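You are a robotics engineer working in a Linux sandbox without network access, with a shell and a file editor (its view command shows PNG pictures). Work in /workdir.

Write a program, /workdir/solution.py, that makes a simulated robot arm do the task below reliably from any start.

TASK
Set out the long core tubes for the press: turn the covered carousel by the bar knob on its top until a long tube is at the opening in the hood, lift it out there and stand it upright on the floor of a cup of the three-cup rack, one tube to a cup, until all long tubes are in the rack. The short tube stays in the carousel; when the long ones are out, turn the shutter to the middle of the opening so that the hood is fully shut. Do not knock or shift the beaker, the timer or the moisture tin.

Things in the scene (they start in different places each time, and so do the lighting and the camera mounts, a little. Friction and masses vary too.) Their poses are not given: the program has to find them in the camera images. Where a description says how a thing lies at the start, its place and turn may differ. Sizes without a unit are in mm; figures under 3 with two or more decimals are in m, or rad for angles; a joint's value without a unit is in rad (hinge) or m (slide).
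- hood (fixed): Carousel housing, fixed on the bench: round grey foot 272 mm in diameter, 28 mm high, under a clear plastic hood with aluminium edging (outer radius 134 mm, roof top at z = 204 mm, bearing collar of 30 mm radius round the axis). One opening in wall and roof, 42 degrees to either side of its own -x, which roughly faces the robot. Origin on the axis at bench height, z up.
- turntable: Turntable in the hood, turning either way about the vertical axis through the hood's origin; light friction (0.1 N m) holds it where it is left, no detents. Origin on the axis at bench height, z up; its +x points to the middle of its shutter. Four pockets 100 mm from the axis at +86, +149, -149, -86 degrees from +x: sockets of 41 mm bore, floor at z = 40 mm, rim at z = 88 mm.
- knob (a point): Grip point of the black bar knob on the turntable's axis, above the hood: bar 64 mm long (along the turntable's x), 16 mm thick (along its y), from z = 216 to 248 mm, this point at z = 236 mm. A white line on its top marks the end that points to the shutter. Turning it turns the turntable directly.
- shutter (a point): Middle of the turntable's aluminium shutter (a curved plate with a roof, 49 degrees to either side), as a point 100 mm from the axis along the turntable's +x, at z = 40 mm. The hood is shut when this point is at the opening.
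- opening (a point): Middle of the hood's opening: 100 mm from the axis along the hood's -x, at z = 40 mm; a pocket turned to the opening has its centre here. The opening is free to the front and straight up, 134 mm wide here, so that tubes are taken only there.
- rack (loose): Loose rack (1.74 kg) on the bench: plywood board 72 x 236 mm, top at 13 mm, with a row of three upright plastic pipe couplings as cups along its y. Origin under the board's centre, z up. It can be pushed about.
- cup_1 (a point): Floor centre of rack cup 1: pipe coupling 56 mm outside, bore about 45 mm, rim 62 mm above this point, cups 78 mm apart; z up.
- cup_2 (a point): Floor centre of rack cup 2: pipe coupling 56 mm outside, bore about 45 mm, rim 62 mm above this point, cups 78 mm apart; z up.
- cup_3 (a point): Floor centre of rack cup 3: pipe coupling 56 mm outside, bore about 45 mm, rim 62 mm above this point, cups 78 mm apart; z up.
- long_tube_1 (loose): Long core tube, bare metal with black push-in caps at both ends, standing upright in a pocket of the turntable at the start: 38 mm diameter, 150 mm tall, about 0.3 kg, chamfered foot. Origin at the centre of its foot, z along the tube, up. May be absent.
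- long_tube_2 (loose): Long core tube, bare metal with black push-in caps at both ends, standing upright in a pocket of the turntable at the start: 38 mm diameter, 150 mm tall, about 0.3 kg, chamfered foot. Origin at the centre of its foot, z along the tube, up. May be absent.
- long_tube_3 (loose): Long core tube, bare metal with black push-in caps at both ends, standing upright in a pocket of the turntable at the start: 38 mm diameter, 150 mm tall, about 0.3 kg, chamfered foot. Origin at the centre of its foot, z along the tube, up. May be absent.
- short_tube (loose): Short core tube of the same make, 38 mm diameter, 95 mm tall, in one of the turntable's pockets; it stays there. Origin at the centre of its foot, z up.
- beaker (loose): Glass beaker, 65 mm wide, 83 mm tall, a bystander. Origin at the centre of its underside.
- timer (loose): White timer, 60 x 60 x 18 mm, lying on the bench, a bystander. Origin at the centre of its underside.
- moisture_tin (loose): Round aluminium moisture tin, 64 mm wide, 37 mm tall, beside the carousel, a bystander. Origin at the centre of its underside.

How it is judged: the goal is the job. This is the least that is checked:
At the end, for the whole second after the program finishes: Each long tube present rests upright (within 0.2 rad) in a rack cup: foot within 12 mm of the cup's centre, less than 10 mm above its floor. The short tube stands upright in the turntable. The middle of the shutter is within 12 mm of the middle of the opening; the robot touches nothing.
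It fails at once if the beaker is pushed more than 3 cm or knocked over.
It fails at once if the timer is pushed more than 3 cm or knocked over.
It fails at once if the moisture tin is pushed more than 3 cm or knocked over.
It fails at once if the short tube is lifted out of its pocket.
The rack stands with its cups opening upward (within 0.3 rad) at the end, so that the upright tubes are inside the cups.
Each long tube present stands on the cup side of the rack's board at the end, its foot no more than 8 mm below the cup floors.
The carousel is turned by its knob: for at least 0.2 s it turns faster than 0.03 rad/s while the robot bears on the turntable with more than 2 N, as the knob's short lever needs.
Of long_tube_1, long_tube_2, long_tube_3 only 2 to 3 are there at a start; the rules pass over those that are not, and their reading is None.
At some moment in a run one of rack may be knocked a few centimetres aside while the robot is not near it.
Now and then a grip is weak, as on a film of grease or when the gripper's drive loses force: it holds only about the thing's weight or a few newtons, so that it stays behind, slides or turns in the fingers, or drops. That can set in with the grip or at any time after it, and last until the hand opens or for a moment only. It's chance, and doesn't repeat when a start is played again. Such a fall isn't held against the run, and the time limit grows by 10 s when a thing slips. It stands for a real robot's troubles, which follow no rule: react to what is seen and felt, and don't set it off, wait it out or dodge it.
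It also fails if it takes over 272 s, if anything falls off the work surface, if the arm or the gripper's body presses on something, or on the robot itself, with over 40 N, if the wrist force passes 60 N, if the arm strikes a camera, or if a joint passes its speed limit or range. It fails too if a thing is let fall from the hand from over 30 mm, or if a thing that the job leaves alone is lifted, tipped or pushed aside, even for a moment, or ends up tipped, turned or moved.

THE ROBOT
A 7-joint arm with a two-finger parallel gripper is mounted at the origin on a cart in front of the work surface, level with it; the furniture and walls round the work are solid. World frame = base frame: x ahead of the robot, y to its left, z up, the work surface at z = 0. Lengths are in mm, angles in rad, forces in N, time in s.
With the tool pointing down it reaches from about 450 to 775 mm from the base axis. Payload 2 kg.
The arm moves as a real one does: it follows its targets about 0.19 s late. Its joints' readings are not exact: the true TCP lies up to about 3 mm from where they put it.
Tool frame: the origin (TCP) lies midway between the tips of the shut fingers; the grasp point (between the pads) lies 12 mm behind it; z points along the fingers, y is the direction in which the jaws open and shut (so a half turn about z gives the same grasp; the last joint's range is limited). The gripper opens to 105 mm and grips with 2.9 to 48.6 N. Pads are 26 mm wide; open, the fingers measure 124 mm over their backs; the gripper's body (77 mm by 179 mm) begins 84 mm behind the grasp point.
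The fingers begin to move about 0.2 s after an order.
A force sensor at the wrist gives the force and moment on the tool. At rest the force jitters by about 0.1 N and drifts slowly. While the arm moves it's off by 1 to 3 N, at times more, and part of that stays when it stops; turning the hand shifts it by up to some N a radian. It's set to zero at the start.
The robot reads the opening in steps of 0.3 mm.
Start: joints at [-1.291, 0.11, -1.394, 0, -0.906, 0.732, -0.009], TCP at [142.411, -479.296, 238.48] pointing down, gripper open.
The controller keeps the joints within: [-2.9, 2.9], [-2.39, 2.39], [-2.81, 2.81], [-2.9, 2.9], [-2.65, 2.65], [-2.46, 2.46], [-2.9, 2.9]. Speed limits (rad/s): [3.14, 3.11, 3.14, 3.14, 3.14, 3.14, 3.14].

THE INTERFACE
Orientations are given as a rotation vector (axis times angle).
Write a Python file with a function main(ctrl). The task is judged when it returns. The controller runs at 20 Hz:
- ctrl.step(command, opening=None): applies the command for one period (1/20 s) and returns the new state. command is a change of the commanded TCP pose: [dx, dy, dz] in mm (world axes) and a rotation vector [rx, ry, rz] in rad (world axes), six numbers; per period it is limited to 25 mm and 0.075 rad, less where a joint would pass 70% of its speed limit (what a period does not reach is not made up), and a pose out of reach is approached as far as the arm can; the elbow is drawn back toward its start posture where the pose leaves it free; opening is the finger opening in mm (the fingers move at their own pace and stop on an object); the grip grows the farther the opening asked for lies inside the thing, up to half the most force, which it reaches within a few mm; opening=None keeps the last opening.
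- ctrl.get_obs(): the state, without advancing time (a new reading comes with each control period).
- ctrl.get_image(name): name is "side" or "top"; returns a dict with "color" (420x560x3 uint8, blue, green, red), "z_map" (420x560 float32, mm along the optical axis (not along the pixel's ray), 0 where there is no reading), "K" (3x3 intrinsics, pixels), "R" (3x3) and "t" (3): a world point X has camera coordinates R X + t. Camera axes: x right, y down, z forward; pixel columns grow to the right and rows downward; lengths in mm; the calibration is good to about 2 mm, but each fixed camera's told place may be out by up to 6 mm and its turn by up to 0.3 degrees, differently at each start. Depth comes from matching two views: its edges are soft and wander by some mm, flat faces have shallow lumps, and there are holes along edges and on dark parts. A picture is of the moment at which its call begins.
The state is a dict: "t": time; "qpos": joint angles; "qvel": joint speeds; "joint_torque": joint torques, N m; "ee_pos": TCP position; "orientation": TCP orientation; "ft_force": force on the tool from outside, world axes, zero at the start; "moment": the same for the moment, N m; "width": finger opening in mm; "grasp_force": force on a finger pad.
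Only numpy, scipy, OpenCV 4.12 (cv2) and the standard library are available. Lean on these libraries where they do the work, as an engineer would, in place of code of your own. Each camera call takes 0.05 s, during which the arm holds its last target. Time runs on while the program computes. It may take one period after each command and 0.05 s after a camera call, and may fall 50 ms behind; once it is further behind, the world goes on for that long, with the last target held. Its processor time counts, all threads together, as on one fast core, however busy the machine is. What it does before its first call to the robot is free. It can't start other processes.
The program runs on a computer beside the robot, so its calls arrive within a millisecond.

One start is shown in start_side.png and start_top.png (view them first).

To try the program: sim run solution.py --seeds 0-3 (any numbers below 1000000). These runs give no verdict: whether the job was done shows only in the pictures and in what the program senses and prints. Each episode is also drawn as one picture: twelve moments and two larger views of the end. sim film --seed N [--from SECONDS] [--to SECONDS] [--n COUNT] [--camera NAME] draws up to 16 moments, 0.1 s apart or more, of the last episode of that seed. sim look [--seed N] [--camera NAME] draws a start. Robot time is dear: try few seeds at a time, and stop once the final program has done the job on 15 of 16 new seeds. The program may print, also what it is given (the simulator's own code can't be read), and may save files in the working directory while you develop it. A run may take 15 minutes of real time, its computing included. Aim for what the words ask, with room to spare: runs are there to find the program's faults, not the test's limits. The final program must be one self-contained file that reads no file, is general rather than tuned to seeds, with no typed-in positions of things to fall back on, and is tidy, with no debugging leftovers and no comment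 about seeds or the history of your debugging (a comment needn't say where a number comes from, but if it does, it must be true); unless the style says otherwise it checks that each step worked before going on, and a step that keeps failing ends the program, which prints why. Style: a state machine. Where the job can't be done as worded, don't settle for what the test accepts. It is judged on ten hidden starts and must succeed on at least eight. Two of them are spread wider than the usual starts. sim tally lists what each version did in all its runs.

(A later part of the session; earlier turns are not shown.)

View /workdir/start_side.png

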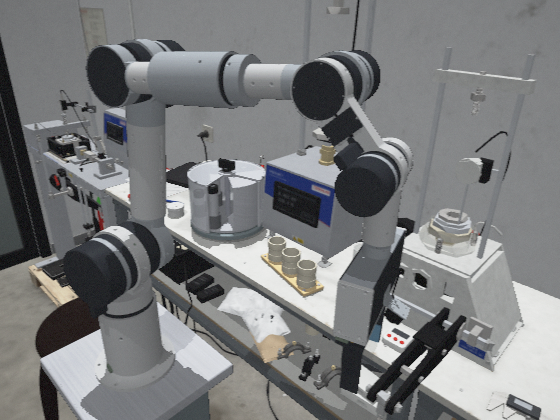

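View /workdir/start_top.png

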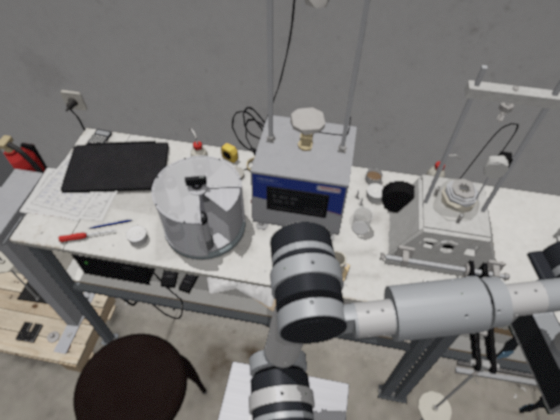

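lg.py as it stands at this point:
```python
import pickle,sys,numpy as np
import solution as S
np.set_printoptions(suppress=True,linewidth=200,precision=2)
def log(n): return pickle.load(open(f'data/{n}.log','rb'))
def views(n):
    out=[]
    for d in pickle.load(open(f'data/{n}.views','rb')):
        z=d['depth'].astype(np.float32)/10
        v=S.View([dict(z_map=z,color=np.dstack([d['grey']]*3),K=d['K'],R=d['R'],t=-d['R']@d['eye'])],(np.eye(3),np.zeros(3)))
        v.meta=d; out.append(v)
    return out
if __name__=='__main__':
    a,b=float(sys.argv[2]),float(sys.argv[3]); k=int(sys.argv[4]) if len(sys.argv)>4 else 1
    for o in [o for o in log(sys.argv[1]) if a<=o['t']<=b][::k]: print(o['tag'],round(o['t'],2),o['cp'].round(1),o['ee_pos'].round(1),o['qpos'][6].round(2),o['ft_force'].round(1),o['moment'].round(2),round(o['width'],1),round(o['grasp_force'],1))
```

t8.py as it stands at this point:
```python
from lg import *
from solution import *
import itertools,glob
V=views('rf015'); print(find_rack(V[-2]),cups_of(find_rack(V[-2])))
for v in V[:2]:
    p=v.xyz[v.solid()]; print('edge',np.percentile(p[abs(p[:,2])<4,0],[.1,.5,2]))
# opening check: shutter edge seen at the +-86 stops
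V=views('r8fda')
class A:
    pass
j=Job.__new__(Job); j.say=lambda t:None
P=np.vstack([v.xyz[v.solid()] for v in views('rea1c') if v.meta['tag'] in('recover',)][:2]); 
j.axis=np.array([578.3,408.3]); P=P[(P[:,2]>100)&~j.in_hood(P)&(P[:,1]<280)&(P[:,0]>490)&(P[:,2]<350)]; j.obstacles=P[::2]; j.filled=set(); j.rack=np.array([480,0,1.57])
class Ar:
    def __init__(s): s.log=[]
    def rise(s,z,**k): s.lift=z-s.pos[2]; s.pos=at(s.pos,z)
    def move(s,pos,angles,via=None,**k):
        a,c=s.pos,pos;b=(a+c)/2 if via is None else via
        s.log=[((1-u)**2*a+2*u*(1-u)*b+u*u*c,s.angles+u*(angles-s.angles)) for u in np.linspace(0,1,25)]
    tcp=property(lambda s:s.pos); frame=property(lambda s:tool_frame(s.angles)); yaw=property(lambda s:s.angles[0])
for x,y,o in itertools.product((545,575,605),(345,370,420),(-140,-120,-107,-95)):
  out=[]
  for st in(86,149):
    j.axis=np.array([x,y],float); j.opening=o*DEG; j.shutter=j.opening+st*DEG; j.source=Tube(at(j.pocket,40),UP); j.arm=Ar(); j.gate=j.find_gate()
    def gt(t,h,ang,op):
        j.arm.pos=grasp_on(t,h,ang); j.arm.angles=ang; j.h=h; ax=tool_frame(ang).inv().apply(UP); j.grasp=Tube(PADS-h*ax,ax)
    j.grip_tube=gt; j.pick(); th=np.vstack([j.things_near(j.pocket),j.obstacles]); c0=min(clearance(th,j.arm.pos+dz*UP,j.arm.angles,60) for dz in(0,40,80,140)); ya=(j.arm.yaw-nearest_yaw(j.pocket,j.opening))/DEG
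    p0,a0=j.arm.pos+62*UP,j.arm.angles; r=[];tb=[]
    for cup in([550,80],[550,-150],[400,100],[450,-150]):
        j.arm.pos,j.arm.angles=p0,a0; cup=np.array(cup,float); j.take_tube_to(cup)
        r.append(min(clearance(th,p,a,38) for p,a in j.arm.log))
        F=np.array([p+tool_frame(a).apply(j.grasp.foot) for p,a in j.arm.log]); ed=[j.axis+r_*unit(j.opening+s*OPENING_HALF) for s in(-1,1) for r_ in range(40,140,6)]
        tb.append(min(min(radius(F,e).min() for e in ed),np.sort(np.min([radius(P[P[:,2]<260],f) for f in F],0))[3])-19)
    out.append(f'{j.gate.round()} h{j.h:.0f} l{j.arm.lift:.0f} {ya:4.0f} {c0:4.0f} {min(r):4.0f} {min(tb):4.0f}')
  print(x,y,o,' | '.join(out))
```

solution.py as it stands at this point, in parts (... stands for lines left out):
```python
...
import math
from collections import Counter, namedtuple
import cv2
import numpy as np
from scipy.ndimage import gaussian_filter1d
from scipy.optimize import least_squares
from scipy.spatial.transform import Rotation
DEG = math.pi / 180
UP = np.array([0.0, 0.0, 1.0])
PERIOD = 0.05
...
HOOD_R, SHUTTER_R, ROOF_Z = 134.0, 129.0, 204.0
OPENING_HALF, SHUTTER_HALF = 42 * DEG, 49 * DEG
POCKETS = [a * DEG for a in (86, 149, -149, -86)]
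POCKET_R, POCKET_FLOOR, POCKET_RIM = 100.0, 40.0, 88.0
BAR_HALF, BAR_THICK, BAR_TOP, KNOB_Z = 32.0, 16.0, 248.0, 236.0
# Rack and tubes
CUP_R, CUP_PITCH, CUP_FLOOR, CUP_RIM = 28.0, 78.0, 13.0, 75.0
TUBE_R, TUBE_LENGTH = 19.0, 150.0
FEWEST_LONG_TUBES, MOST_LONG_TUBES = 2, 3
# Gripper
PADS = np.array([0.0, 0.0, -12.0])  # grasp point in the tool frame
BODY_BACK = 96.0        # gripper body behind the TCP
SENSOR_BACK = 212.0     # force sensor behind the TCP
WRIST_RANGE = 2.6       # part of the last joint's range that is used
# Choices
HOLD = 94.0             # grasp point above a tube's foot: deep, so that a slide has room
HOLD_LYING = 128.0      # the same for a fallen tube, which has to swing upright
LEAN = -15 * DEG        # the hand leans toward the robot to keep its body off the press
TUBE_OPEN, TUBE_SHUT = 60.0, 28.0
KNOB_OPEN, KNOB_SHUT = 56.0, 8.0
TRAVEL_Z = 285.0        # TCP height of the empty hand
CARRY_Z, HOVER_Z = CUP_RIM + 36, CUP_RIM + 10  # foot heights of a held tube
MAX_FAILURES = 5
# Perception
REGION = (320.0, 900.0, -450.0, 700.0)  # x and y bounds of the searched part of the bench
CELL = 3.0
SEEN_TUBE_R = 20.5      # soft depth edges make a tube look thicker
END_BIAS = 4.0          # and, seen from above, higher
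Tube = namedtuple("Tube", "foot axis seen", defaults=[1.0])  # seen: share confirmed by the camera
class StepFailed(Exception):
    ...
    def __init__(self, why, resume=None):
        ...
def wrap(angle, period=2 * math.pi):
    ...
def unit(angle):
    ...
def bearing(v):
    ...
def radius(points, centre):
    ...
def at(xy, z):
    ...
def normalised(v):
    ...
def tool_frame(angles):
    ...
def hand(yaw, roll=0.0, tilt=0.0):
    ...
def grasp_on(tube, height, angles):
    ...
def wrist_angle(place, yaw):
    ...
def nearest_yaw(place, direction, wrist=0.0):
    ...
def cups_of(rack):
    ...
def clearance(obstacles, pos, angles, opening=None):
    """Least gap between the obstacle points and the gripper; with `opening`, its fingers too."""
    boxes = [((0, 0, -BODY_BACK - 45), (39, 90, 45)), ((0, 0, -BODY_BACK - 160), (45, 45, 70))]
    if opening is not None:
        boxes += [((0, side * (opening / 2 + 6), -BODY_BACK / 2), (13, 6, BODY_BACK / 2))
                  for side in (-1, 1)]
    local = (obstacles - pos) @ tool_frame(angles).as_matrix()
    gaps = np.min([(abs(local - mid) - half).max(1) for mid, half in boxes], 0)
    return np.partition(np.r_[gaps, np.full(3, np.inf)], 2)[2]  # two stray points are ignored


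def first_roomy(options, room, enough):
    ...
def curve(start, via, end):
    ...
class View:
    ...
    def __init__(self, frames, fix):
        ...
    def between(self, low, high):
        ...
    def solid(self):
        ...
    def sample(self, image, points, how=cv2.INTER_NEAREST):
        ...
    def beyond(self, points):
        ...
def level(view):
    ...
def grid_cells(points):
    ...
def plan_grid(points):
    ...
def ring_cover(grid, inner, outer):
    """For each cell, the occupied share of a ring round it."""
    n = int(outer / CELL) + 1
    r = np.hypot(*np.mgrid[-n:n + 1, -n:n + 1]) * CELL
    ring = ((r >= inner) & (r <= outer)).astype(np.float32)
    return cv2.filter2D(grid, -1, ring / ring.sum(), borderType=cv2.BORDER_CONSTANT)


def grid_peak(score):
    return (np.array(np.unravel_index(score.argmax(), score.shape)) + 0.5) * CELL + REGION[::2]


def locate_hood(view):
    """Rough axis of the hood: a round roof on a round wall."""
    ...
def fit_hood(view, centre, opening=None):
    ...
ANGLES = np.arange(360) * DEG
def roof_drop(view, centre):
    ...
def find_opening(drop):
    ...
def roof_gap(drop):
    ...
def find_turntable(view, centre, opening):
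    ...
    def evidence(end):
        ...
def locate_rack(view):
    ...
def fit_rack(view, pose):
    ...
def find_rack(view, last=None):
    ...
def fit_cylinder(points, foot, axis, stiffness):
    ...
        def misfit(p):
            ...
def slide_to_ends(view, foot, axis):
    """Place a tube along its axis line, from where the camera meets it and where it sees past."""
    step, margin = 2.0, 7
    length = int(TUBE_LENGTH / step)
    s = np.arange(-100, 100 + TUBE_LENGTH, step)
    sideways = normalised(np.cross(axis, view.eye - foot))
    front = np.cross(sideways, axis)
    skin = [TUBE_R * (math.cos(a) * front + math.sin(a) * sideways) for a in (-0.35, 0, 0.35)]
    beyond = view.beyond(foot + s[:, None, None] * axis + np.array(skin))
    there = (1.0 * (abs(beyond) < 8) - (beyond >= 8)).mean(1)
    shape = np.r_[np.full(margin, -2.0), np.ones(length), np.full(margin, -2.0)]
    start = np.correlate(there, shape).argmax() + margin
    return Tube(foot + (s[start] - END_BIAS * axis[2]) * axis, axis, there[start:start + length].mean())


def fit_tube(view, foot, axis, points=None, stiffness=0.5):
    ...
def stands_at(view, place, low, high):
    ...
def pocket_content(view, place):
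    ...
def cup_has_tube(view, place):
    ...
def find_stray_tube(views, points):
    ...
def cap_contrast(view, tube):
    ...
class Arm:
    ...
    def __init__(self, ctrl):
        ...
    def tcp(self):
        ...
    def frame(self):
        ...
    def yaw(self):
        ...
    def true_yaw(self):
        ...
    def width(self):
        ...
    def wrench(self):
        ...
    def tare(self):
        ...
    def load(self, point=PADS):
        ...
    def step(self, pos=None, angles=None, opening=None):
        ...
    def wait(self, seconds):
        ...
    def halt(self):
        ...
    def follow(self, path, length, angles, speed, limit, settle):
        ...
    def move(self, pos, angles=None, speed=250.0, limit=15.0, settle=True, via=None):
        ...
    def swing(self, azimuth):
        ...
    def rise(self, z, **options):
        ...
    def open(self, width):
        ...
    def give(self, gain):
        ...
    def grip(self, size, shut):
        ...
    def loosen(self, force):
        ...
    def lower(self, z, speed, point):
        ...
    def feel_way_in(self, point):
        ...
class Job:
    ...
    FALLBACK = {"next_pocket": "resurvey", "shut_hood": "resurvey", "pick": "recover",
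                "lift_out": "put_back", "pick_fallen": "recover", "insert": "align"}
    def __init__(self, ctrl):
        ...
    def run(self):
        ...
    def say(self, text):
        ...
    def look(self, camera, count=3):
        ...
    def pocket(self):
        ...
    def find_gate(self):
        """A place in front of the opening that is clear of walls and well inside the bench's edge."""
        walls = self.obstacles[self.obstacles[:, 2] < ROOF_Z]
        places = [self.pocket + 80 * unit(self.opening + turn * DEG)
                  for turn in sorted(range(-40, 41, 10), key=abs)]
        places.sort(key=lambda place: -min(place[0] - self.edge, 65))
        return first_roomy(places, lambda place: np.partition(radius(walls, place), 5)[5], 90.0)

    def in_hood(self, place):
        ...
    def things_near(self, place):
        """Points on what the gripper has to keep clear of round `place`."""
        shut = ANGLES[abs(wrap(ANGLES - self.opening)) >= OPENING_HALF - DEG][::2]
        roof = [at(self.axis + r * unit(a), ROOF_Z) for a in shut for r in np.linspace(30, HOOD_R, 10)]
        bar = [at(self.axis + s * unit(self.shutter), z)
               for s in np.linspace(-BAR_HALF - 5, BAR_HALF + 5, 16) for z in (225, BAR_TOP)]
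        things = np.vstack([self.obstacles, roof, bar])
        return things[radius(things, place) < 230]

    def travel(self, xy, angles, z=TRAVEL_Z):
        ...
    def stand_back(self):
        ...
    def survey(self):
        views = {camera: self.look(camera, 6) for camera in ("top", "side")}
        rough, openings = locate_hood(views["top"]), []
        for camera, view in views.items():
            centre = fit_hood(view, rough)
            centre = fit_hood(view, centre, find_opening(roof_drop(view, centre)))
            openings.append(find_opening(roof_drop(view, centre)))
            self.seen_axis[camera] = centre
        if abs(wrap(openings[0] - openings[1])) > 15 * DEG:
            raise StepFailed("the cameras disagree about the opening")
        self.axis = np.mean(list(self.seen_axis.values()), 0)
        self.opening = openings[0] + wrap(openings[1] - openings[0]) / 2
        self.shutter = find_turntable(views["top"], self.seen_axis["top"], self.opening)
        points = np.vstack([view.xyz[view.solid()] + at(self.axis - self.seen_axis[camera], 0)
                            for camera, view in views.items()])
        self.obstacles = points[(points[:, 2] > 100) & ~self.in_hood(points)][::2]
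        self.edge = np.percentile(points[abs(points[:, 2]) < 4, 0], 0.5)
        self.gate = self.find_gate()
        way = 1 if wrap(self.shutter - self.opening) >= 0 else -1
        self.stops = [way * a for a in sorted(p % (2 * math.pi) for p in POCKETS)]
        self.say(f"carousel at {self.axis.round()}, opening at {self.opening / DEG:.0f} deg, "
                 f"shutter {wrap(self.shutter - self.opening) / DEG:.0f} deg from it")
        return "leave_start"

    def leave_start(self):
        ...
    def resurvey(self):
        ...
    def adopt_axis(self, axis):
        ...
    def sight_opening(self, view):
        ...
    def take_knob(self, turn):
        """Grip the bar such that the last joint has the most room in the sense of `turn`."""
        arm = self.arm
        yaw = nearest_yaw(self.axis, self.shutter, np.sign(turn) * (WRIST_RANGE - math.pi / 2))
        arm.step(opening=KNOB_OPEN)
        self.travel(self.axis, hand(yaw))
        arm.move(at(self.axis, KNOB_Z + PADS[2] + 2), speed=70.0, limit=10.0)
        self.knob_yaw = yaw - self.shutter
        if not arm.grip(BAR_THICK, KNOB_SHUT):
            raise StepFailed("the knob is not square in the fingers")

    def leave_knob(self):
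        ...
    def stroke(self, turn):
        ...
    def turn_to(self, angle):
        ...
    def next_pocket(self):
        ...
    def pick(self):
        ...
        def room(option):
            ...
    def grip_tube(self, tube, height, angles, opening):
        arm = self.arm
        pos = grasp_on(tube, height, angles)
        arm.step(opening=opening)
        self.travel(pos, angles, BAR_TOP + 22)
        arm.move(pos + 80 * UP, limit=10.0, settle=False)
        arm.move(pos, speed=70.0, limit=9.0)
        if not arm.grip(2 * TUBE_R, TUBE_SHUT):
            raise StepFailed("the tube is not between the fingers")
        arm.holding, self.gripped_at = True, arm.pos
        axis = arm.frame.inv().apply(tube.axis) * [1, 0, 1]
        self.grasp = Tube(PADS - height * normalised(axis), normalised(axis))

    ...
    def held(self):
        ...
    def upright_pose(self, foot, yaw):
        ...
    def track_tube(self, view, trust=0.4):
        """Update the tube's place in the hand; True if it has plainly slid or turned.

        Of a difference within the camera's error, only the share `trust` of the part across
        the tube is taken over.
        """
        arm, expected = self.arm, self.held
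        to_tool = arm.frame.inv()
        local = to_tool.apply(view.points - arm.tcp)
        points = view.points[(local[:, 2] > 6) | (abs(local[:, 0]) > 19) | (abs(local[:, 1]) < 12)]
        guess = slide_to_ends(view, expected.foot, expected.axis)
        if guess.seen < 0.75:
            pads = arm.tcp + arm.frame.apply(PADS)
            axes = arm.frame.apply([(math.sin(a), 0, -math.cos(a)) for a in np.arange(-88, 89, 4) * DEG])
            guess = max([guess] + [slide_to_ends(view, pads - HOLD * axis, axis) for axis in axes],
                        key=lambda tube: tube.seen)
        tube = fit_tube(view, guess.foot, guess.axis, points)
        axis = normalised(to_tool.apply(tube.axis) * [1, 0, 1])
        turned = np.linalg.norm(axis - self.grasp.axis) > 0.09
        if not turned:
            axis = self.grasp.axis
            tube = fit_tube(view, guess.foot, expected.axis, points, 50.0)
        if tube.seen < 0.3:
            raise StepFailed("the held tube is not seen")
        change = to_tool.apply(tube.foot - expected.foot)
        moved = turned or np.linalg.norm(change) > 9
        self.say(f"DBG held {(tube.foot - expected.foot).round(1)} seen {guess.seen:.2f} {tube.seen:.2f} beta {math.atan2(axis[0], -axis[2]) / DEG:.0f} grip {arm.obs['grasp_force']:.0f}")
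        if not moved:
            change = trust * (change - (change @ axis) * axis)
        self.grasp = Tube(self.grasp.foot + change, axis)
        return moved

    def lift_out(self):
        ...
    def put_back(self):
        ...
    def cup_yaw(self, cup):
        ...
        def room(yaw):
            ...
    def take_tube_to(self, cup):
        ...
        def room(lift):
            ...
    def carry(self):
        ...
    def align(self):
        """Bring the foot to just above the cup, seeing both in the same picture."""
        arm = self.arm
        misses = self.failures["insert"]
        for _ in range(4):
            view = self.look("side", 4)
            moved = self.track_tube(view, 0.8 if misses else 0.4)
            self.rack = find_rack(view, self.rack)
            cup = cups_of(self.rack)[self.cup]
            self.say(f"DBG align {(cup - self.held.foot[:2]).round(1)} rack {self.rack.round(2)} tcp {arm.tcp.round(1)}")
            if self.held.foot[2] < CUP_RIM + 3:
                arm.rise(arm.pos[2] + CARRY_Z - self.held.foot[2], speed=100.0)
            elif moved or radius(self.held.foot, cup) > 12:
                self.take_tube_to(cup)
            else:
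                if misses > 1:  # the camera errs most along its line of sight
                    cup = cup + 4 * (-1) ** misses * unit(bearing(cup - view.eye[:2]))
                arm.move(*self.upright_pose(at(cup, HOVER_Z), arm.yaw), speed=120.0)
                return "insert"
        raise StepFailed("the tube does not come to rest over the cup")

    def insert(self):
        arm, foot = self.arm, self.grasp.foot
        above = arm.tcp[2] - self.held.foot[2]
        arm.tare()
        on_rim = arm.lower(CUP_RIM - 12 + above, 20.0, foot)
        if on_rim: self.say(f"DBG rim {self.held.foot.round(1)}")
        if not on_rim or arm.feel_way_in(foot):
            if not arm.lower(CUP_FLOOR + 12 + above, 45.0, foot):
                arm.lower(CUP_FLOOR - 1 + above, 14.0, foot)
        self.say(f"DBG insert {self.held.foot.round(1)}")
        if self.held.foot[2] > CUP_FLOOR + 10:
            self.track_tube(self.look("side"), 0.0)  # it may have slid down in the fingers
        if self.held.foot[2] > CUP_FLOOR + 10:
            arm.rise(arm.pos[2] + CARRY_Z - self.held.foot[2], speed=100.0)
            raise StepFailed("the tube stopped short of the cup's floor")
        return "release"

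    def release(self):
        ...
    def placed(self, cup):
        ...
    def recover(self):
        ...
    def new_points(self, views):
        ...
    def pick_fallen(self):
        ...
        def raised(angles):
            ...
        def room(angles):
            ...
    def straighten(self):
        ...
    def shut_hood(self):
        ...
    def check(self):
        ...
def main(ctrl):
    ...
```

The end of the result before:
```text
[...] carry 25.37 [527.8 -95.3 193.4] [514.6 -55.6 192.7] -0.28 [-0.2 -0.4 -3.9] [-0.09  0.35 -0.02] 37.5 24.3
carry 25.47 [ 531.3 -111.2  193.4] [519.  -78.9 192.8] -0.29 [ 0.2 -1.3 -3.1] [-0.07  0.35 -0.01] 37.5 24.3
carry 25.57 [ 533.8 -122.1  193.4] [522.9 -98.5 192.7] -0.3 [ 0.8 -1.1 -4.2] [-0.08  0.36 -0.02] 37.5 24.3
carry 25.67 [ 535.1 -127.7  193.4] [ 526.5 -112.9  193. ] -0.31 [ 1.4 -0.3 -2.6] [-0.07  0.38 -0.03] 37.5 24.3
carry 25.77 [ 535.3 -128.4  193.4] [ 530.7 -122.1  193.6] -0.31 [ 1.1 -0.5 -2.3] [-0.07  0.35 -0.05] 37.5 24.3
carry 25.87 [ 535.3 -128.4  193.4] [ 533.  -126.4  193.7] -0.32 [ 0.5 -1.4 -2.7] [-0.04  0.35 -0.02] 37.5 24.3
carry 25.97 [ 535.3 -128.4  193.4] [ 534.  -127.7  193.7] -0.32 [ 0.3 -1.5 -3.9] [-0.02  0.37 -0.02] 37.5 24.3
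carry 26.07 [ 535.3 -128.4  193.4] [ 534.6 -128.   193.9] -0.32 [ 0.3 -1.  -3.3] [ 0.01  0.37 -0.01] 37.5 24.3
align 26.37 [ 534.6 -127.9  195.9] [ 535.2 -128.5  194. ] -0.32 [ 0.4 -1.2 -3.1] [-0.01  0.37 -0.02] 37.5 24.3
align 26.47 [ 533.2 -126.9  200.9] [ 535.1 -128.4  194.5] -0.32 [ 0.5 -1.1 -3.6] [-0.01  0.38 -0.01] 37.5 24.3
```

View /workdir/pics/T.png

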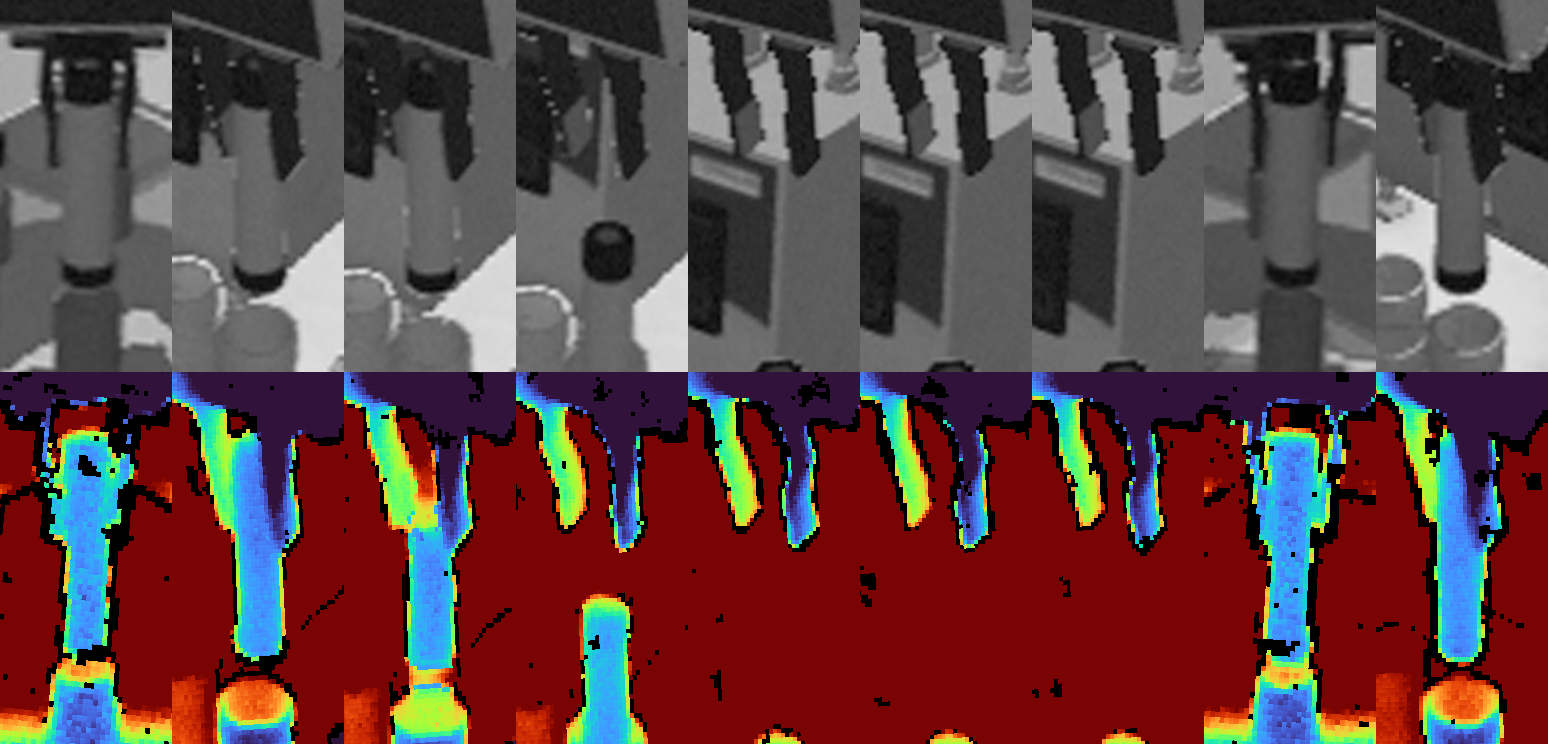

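```bash
cd /workdir; python3 - <<'E'
s=open('solution.py').read()
def rep(a,b):
    global s
    assert s.count(a)==1,a
    s=s.replace(a,b)
rep("BODY_BACK = 96.0        # gripper body behind the TCP\n","""FINGER_LENGTH = 96.0
BODY_BOXES = [((0, 0, -149), (27, 92, 53)),     # centre and half size of the gripper's body,
              ((-27, 0, -119), (27, 22, 23)),   # of the boss on its side
              ((0, 0, -255), (30, 30, 55))]     # and of the flange
""")
rep('''    boxes = [((0, 0, -BODY_BACK - 45), (39, 90, 45)), ((0, 0, -BODY_BACK - 160), (45, 45, 70))]
''','''    boxes = list(BODY_BOXES)
''')
rep("-BODY_BACK / 2), (13, 6, BODY_BACK / 2))","-FINGER_LENGTH / 2), (13, 6, FINGER_LENGTH / 2))")
rep("LEAN = -15 * DEG ","LEAN = -22 * DEG ")
rep("def grid_peak",'''def squared_off(points):
    """The points, with sloping and unseen faces built up to the height of the top beside them."""
    cells = tuple(grid_cells(points).T)
    heights = np.zeros_like(plan_grid(points))
    np.maximum.at(heights, cells, points[:, 2])
    rise = cv2.dilate(heights, np.ones((15, 15)))[cells] - points[:, 2]
    built = np.vstack([points + np.outer(share * rise, UP) for share in (0, 0.5, 1)])
    voxels = (built / [4, 4, 8]).round() @ [1, 1e3, 1e6]
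    return built[np.unique(voxels, return_index=True)[1]]


def grid_peak''')
rep("self.obstacles = points[(points[:, 2] > 100) & ~self.in_hood(points)][::2]","self.obstacles = squared_off(points[(points[:, 2] > 60) & ~self.in_hood(points)])")
rep('''        points = np.vstack([view.xyz[view.solid()] + at(self.axis - self.seen_axis[camera], 0)
                            for camera, view in views.items()])
        self.obstacles = squared_off(points[(points[:, 2] > 60) & ~self.in_hood(points)])
        self.edge = np.percentile(points[abs(points[:, 2]) < 4, 0], 0.5)
''','''        parts = {camera: view.xyz[view.solid()] for camera, view in views.items()}
        self.obstacles = np.vstack([
            squared_off(part[(part[:, 2] > CUP_RIM + 12) & ~self.in_hood(part)])
            + at(self.axis - self.seen_axis[camera], 0) for camera, part in parts.items()])
        self.edge = np.mean([np.percentile(part[abs(part[:, 2]) < 4, 0], 0.5) for part in parts.values()])
''')
rep('''        arm.move(pos + 80 * UP, limit=10.0, settle=False)
        arm.move(pos, speed=70.0, limit=9.0)''','''        arm.move(pos + 70 * UP, speed=150.0, limit=10.0, settle=False)
        arm.move(pos, speed=40.0, limit=8.0)''')
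rep("arm.lower(CUP_FLOOR + 12 + above, 45.0, foot)","arm.lower(CUP_FLOOR + 12 + above, 32.0, foot)")
rep("HOVER_Z), arm.yaw), speed=120.0)","HOVER_Z), arm.yaw), speed=60.0)")
rep("    start = np.correlate(there, shape).argmax() + margin\n","""    score = np.correlate(there, shape)
    score -= 0.25 * abs(s[margin:][:len(score)]).clip(0, 14)  # where the ends are hidden, stay put
    start = score.argmax() + margin
""")
rep('''raise StepFailed("the held tube is not seen")''','''raise StepFailed("the held tube is not seen",
                             "recover" if arm.obs["grasp_force"] < 1 else None)''')
rep("arm.move(at(self.axis, KNOB_Z + PADS[2] + 2), speed=70.0, limit=10.0)","arm.move(at(self.axis, BAR_TOP + 10), limit=10.0, settle=False)\n        arm.move(at(self.axis, KNOB_Z + PADS[2] + 2), speed=40.0, limit=8.0)")
open('solution.py','w').write(s)
t=open('t8.py').read()
t=t.replace("j.obstacles=P[::2]","j.obstacles=squared_off(P); j.edge=399; print(len(j.obstacles))")
open('t8.py','w').write(t)
E
cat > t11.py <<'E'
from lg import *
from solution import *
import time
for n in('r70fd','rd003','rb7dd','r8fda','rf015','r9f1d','r46dc'):
  for v in views(n):
    o=v.meta['obs']
    if v.meta['tag'] in('align','lift_out'):
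        F=Rotation.from_rotvec(o['orientation']); foot=o['ee_pos']+F.apply(PADS)-94*UP
        t=fit_tube(v,foot,UP,None,50.); print(n,v.meta['tag'],(t.foot-foot).round(1),round(t.seen,2))
V=views('r5b80'); o=log('r5b80')[-1]; t=time.time()
P=np.vstack([squared_off((lambda p:p[(p[:,2]>87)&(radius(p,[579,368])>153)])(v.xyz[v.solid()])) for v in V[:2]]); print(len(P),time.time()-t)
print('seed17 contact',clearance(P,o['ee_pos'],o['ca'],60))
o=[o for o in log('r0a30') if abs(o['t']-39.43)<.02][0]; print('seed5 contact',clearance(P,o['ee_pos'],hand(bearing(o['ee_pos'])+math.pi-o['qpos'][6])))
E
python3 t11.py;  OMP_NUM_THREADS=1 python3 t8.py | cut -d'|' -f1
```

```text
r70fd lift_out [ 0.7  1.3 -0. ] 0.89
r70fd align [ 4.6 -2.9 -2. ] 0.82
r70fd align [  4.   -2.6 -22. ] 0.4
r70fd align [  4.    0.5 -90. ] 0.45
r70fd align [-13.2  -2.1  82. ] -0.48
r70fd align [-9.3 -2.1 82. ] -0.51
r70fd align [-11.6  -2.4  82. ] -0.48
rd003 lift_out [0.  0.2 0. ] 0.96
rd003 align [ 1.8 -0.9 -6. ] 0.76
rb7dd lift_out [ 1.6  1.8 -0. ] 0.94
rb7dd align [ -8.1  -8.7 -52. ] 0.99
r8fda lift_out [-0.2  1.3 -2. ] 0.75
rf015 lift_out [ 0.   1.9 -4. ] 0.95
r9f1d lift_out [ 0.6  1.1 -2. ] 0.92
r9f1d align [ -4.6  -1.2 -50. ] 0.99
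r46dc lift_out [ 2.8 -1.2 -2. ] 0.92
r46dc align [ -8.   -1.8 -58. ] 0.96
26889 0.023578166961669922
seed17 contact -1.9303780100167813
seed5 contact -3.718677311323596
[405.5  -93.38   1.18] [[ 375.74 -165.48]
 [ 405.5   -93.38]
 [ 435.26  -21.29]]
edge [400.22 402.08 404.43]
edge [396.89 397.55 398.81]
21824
545 345 -140 [455. 202.] h94 l0    0   19   14   12 
545 345 -120 [468. 183.] h94 l0    0   19   14   12 
545 345 -107 [492. 173.] h118 l0  -30   14   16   12 
545 345 -95 [490. 180.] h118 l0  -60   15   16   12 
545 370 -140 [455. 227.] h94 l0    0   19   14   12 
545 370 -120 [468. 208.] h94 l0    0   19   14   12 
545 370 -107 [492. 198.] h106 l0  -20   13   12   12 
545 370 -95 [490. 205.] h118 l20   30   14   12   12 
545 420 -140 [455. 277.] h94 l0    0   19   14   12 
545 420 -120 [468. 258.] h94 l0    0   19   14   12 
545 420 -107 [492. 248.] h94 l0    0   16   14   12 
545 420 -95 [502. 248.] h94 l20    0   19   10   12 
575 345 -140 [471. 206.] h94 l0    0   19   14   12 
575 345 -120 [485. 189.] h106 l0  -30   14   12   12 
575 345 -107 [487. 195.] h118 l0  -60   18   16   12 
575 345 -95 [510. 189.] h106 l0  -60   -4   11   12 
575 370 -140 [471. 231.] h94 l0    0   19   14   12 
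575 370 -120 [485. 214.] h94 l20  -10   12   16   12 
575 370 -107 [487. 220.] h118 l20   40   13   12   12 
575 370 -95 [510. 214.] h130 l0   20    6   17   12 
575 420 -140 [471. 281.] h94 l0    0   19   14   12 
575 420 -120 [485. 264.] h94 l0    0   19   14   12 
575 420 -107 [509. 253.] h94 l40    0   17   19   12 
575 420 -95 [510. 264.] h94 l40    0   19   18   12 
605 345 -140 [467. 229.] h94 l0  -10   15   14   12 
605 345 -120 [494. 207.] h118 l0  -50   18   16   12 
605 345 -107 [509. 206.] h118 l0  -60    4   10   12 
605 345 -95 [642. 180.] h106 l60  -60  -20   -6  -18 
605 370 -140 [467. 254.] h94 l0    0   19   14   12 
605 370 -120 [494. 232.] h118 l0   40   14   12   12 
605 370 -107 [509. 231.] h130 l0   30    7   17   12 
605 370 -95 [540. 214.] h130 l60   10    1    5   11 
605 420 -140 [467. 304.] h94 l0    0   19   14   12 
605 420 -120 [515. 264.] h94 l20    0   14   11   12 
605 420 -107 [517. 270.] h94 l40    0   14   19   12 
605 420 -95 [540. 264.] h94 l40    0   19   13   12
```

```bash
cd /workdir; python3 - <<'E'
s=open('solution.py').read()
def rep(a,b):
    global s
    assert s.count(a)==1,a
    s=s.replace(a,b)
rep("""              ((0, 0, -255), (30, 30, 55))]     # and of the flange
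""","""              ((0, 0, -255), (30, 30, 55)),     # of the flange
              ((0, 0, -345), (110, 110, 35))]   # and of the room that the wrist sweeps
""")
rep("radius(things, place) < 230]","radius(things, place) < 280]")
rep("        walls = self.obstacles[self.obstacles[:, 2] < ROOF_Z]\n","")
rep("np.partition(radius(walls, place), 5)[5], 90.0)","np.partition(radius(self.obstacles, place), 9)[9], 90.0)")
rep("0.8 if misses else 0.4","0.8 if misses else 0.5")
open('solution.py','w').write(s)
E
cat solution.py hook.py > dev.py; time sim run dev.py --seeds 5,14,15,17
```

```text
seed 5: ran (100.53 s, 0.98 s of it while the program computed)
  peaks (forces smoothed over 0.04 s; joint_speed as a share of its limit): {'wrist_N': 8.75, 'joint_speed': 0.44}
  printed:
    LOG data/r64b0
    [   0.7 s] carousel at [580. 409.], opening at -118 deg, shutter -12 deg from it
    [  13.5 s] pocket at -86 deg: empty
    [  16.3 s] pocket at -149 deg: short
    [  28.3 s] pocket at -211 deg: long
    [  29.5 s] DBG pick yaw 0 h 94.0 room 16.1 axis [578.3 408.3]
    [  37.9 s] DBG held [ 1.4 -0.9 -2. ] seen 0.81 0.85 beta -22 grip 24
    [  38.1 s] DBG cup yaw 0 room 22.5
    [  38.1 s] DBG lift 0 room 12.7
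    [  41.2 s] DBG held [  3.   -2.6 -14. ] seen 0.78 0.72 beta -22 grip 24
    [  41.2 s] DBG align [-2.9  2.2] rack [554.84 -48.73   1.59] tcp [ 561.1 -126.   194.4]
    [  41.2 s] DBG cup yaw 0 room 25.4
    [  41.4 s] DBG lift 0 room 16.7
    [  42.3 s] DBG held [-0.7  0.1  8.1] seen 0.84 0.73 beta -22 grip 24
    [  42.3 s] DBG align [0.6 2.1] rack [555.11 -49.06   1.59] tcp [ 558.2 -126.3  208. ]
    [  47.6 s] DBG insert [ 556.8 -127.3   12.8]
    [  49.6 s] a tube stands in cup 1
    [  60.2 s] pocket at -274 deg: long
    [  61.4 s] DBG pick yaw 0 h 94.0 room 16.1 axis [578.3 408.3]
    [  71.1 s] DBG held [ 1.3 -0.4 -2. ] seen 0.90 0.90 beta -22 grip 24
    [  71.5 s] DBG cup yaw 0 room 10.2
    [  71.7 s] DBG lift 40 room 13.9
    [  74.9 s] DBG held [ 2.4 -0.1 -2. ] seen 0.78 0.76 beta -22 grip 24
    [  74.9 s] DBG align [-0.5 -0.7] rack [554.84 -49.02   1.59] tcp [558.6 -48.  234.4]
    [  81.2 s] DBG insert [555.3 -49.5  13.3]
    [  83.3 s] a tube stands in cup 2
    [  83.3 s] DBG opening -118.5 [-119. -120. -119. -121. -121. -122.]
    [  99.1 s] DBG final -0.2
    [  99.1 s] done: 2 long tubes are in the rack and the hood is shut
seed 14: ran (86.03 s, 0.73 s of it while the program computed)
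  peaks (forces smoothed over 0.04 s; joint_speed as a share of its limit): {'wrist_N': 13.65, 'joint_speed': 0.45}
  printed:
    LOG data/r30b0
    [   0.7 s] carousel at [579. 387.], opening at -108 deg, shutter 56 deg from it
    [  12.2 s] pocket at 86 deg: empty
    [  15.0 s] pocket at 149 deg: short
    [  17.7 s] pocket at 211 deg: long
    [  19.1 s] DBG pick yaw -50 h 118.0 room 14.7 axis [579.1 379.2]
    [  28.3 s] DBG held [-0.4  0.3 -2. ] seen 0.93 0.93 beta -22 grip 24
    [  28.4 s] DBG cup yaw 0 room 22.8
    [  28.5 s] DBG lift 0 room 30.2
    [  31.7 s] DBG held [ 1.5 -2.   0. ] seen 0.96 0.92 beta -22 grip 24
    [  31.7 s] DBG align [0.3 0.5] rack [ 508.39 -107.96    1.57] tcp [ 512.2 -185.4  218.3]
    [  36.9 s] DBG insert [ 509.6 -185.9   13.9]
    [  38.9 s] a tube stands in cup 1
    [  49.6 s] pocket at 274 deg: long
    [  51.0 s] DBG pick yaw -50 h 118.0 room 14.7 axis [579.1 379.3]
    [  59.2 s] DBG held [ 0.9 -0.7 -2. ] seen 0.97 0.98 beta -22 grip 24
    [  59.3 s] DBG cup yaw 0 room 48.0
    [  59.5 s] DBG lift 0 room 31.3
    [  62.2 s] DBG held [ 2.1 -2.1 -4. ] seen 0.92 0.92 beta -22 grip 24
    [  62.2 s] DBG align [-0.4  0.6] rack [ 508.34 -108.43    1.58] tcp [ 512.2 -107.7  218.2]
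    [  67.5 s] DBG insert [ 509.4 -108.4   13.9]
    [  69.4 s] a tube stands in cup 2
    [  69.4 s] DBG opening -108.5 [-106. -106. -105. -109. -104. -109.]
    [  84.6 s] DBG final 2.4
    [  84.6 s] done: 2 long tubes are in the rack and the hood is shut
seed 15: ran (163.15 s, 0.85 s of it while the program computed)
  peaks (forces smoothed over 0.04 s; joint_speed as a share of its limit): {'wrist_N': 13.92, 'joint_speed': 0.43}
  printed:
    LOG data/rdcf3
    [   0.7 s] carousel at [578. 416.], opening at -127 deg, shutter 16 deg from it
    [  15.1 s] pocket at 86 deg: long
    [  16.4 s] DBG pick yaw 0 h 94.0 room 20.4 axis [574.9 408.9]
    [  26.1 s] DBG held [-1.6  1.7 -4. ] seen 0.95 0.93 beta -22 grip 24
    [  26.2 s] DBG cup yaw 0 room 52.0
    [  26.3 s] DBG lift 0 room 29.9
    [  29.5 s] DBG held [  0.1  -3.7 -10. ] seen 0.74 0.69 beta -22 grip 24
    [  29.5 s] DBG align [0.6 2.9] rack [484.45 -77.92   1.21] tcp [ 460.9 -150.6  194.2]
    [  29.5 s] DBG cup yaw 0 room 54.9
    [  29.7 s] DBG lift 0 room 74.8
    [  30.5 s] DBG held [-0.3  0.3  6.1] seen 0.68 0.66 beta -22 grip 24
    [  30.5 s] DBG align [-0.4  0.4] rack [484.4  -77.56   1.21] tcp [ 462.  -148.3  204.1]
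    [  35.8 s] DBG insert [ 457.1 -150.9   12.8]
    [  37.7 s] release: the tube does not stand in its cup
    [  42.5 s] the tube is at [ 462. -151.    3.], 2 deg from upright
    [  42.5 s] DBG pick yaw 0 h 94.0 room 36.8 axis [574.9 408.9]
    [  54.1 s] DBG held [ -2.4  -1.  -11.8] seen 0.61 0.63 beta -20 grip 24
    [  54.1 s] lift_out: the grip on the tube is weak
    [  63.6 s] the tube is at [ 460. -152.    3.], 1 deg from upright
    [  63.6 s] DBG pick yaw 0 h 94.0 room 37.2 axis [574.9 408.9]
    [  75.2 s] DBG held [-2.5 -0.6 -9.9] seen 0.57 0.64 beta -21 grip 24
    [  75.2 s] lift_out: the grip on the tube is weak
    [  84.7 s] the tube is at [ 460. -153.    1.], 2 deg from upright
    [  84.7 s] DBG pick yaw 0 h 94.0 room 36.7 axis [574.9 408.9]
    [  96.3 s] DBG held [-2.1 -1.5 -7.8] seen 0.56 0.61 beta -20 grip 24
    [  96.5 s] DBG cup yaw 0 room 99.2
    [  96.5 s] DBG lift 0 room 67.4
    [  98.0 s] DBG held [-4.4  1.3 -8. ] seen 0.67 0.73 beta -20 grip 24
    [  98.0 s] DBG align [4.8 0.1] rack [405.27 -93.03   1.18] tcp [439.  -21.8 194.4]
    [  98.0 s] DBG cup yaw 0 room 98.1
    [  98.2 s] DBG lift 0 room 99.1
    [  99.0 s] DBG held [ 1. -1.  2.] seen 0.79 0.73 beta -20 grip 24
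    [  99.0 s] DBG align [-0.5  0. ] rack [404.91 -92.7    1.18] tcp [443.4 -20.9 202. ]
    [ 104.2 s] DBG insert [434.4 -19.7  12.7]
    [ 106.2 s] a tube stands in cup 3
    [ 116.3 s] pocket at 149 deg: empty
    [ 119.1 s] pocket at 211 deg: short
    [ 121.9 s] pocket at 274 deg: long
    [ 123.2 s] DBG pick yaw 0 h 94.0 room 20.4 axis [574.9 408.8]
    [ 132.8 s] DBG held [-0.3  1.4  0. ] seen 1.00 1.00 beta -22 grip 24
    [ 132.9 s] DBG cup yaw 0 room 58.0
    [ 132.9 s] DBG lift 86.06770260192214 room 60.7
    [ 136.7 s] DBG held [-0.5 -3.7 -6. ] seen 0.68 0.67 beta -22 grip 24
    [ 136.7 s] DBG align [1.9 1.2] rack [405.06 -93.06   1.19] tcp [408.  -92.5 279. ]
    [ 144.2 s] DBG insert [405.9 -93.   13.4]
    [ 146.2 s] a tube stands in cup 2
    [ 146.2 s] DBG opening -127.0 [-126. -127. -125. -124. -123. -125.]
    [ 161.7 s] DBG final -1.5
    [ 161.7 s] done: 2 long tubes are in the rack and the hood is shut
seed 17: ran (116.85 s, 0.75 s of it while the program computed)
  peaks (forces smoothed over 0.04 s; joint_speed as a share of its limit): {'wrist_N': 15.45, 'joint_speed': 0.46}
  printed:
    LOG data/rc4ba
    [   0.7 s] carousel at [579. 369.], opening at -119 deg, shutter 46 deg from it
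    [  12.9 s] pocket at 86 deg: long
    [  14.3 s] DBG pick yaw -30 h 118.0 room 16.5 axis [579.4 366.4]
    [  23.1 s] DBG held [ 0.7 -0.3 -4. ] seen 0.97 0.97 beta -22 grip 24
    [  23.2 s] DBG cup yaw 0 room 60.7
    [  23.3 s] DBG lift 0 room 29.7
    [  26.2 s] DBG held [ 0.2 -1.8 -4. ] seen 0.92 0.88 beta -22 grip 24
    [  26.2 s] DBG align [0.8 0.7] rack [450.9  -53.42   1.57] tcp [ 454.2 -131.   218.1]
    [  31.4 s] DBG insert [ 451.7 -131.3   14. ]
    [  33.3 s] a tube stands in cup 1
    [  43.7 s] pocket at 149 deg: long
    [  45.0 s] DBG pick yaw -30 h 118.0 room 16.5 axis [579.5 366.3]
    [  53.2 s] DBG held [ -0.2   0.1 -10. ] seen 0.92 0.93 beta -22 grip 24
    [  53.2 s] lift_out: the grip on the tube is weak
    [  56.8 s] the tube is at [482. 224.  17.], 90 deg from upright
    [  57.0 s] DBG fallen [197.   0. -25.] room 63.6
    [  69.8 s] DBG loose 5.8
    [  76.6 s] DBG held [-60.7 -19.  -31.9] seen 0.84 0.95 beta -27 grip 24
    [  76.7 s] DBG cup yaw 0 room 91.6
    [  76.8 s] DBG lift 0 room 53.5
    [  78.8 s] DBG held [ 0.3 -0.9  4. ] seen 0.94 0.94 beta -27 grip 24
    [  78.8 s] DBG align [-1.3  0.7] rack [451.12 -53.17   1.57] tcp [461.9 -53.  250.3]
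    [  84.0 s] DBG insert [452.2 -53.1  13.4]
    [  85.8 s] a tube stands in cup 2
    [  95.8 s] pocket at 211 deg: short
    [  98.6 s] pocket at 274 deg: empty
    [  98.6 s] DBG opening -119.0 [-118. -120. -118. -120. -117. -116.]
    [ 115.5 s] DBG final -1.9
    [ 115.5 s] done: 2 long tubes are in the rack and the hood is shut
seed 5 drawn, picture: /workdir/pics/film_36_5.png
seed 14 drawn, picture: /workdir/pics/film_36_14.png
seed 15 drawn, picture: /workdir/pics/film_36_15.png
seed 17 drawn, picture: /workdir/pics/film_36_17.png
4 run

real	4m45.115s
user	0m0.046s
sys	0m0.007s
```

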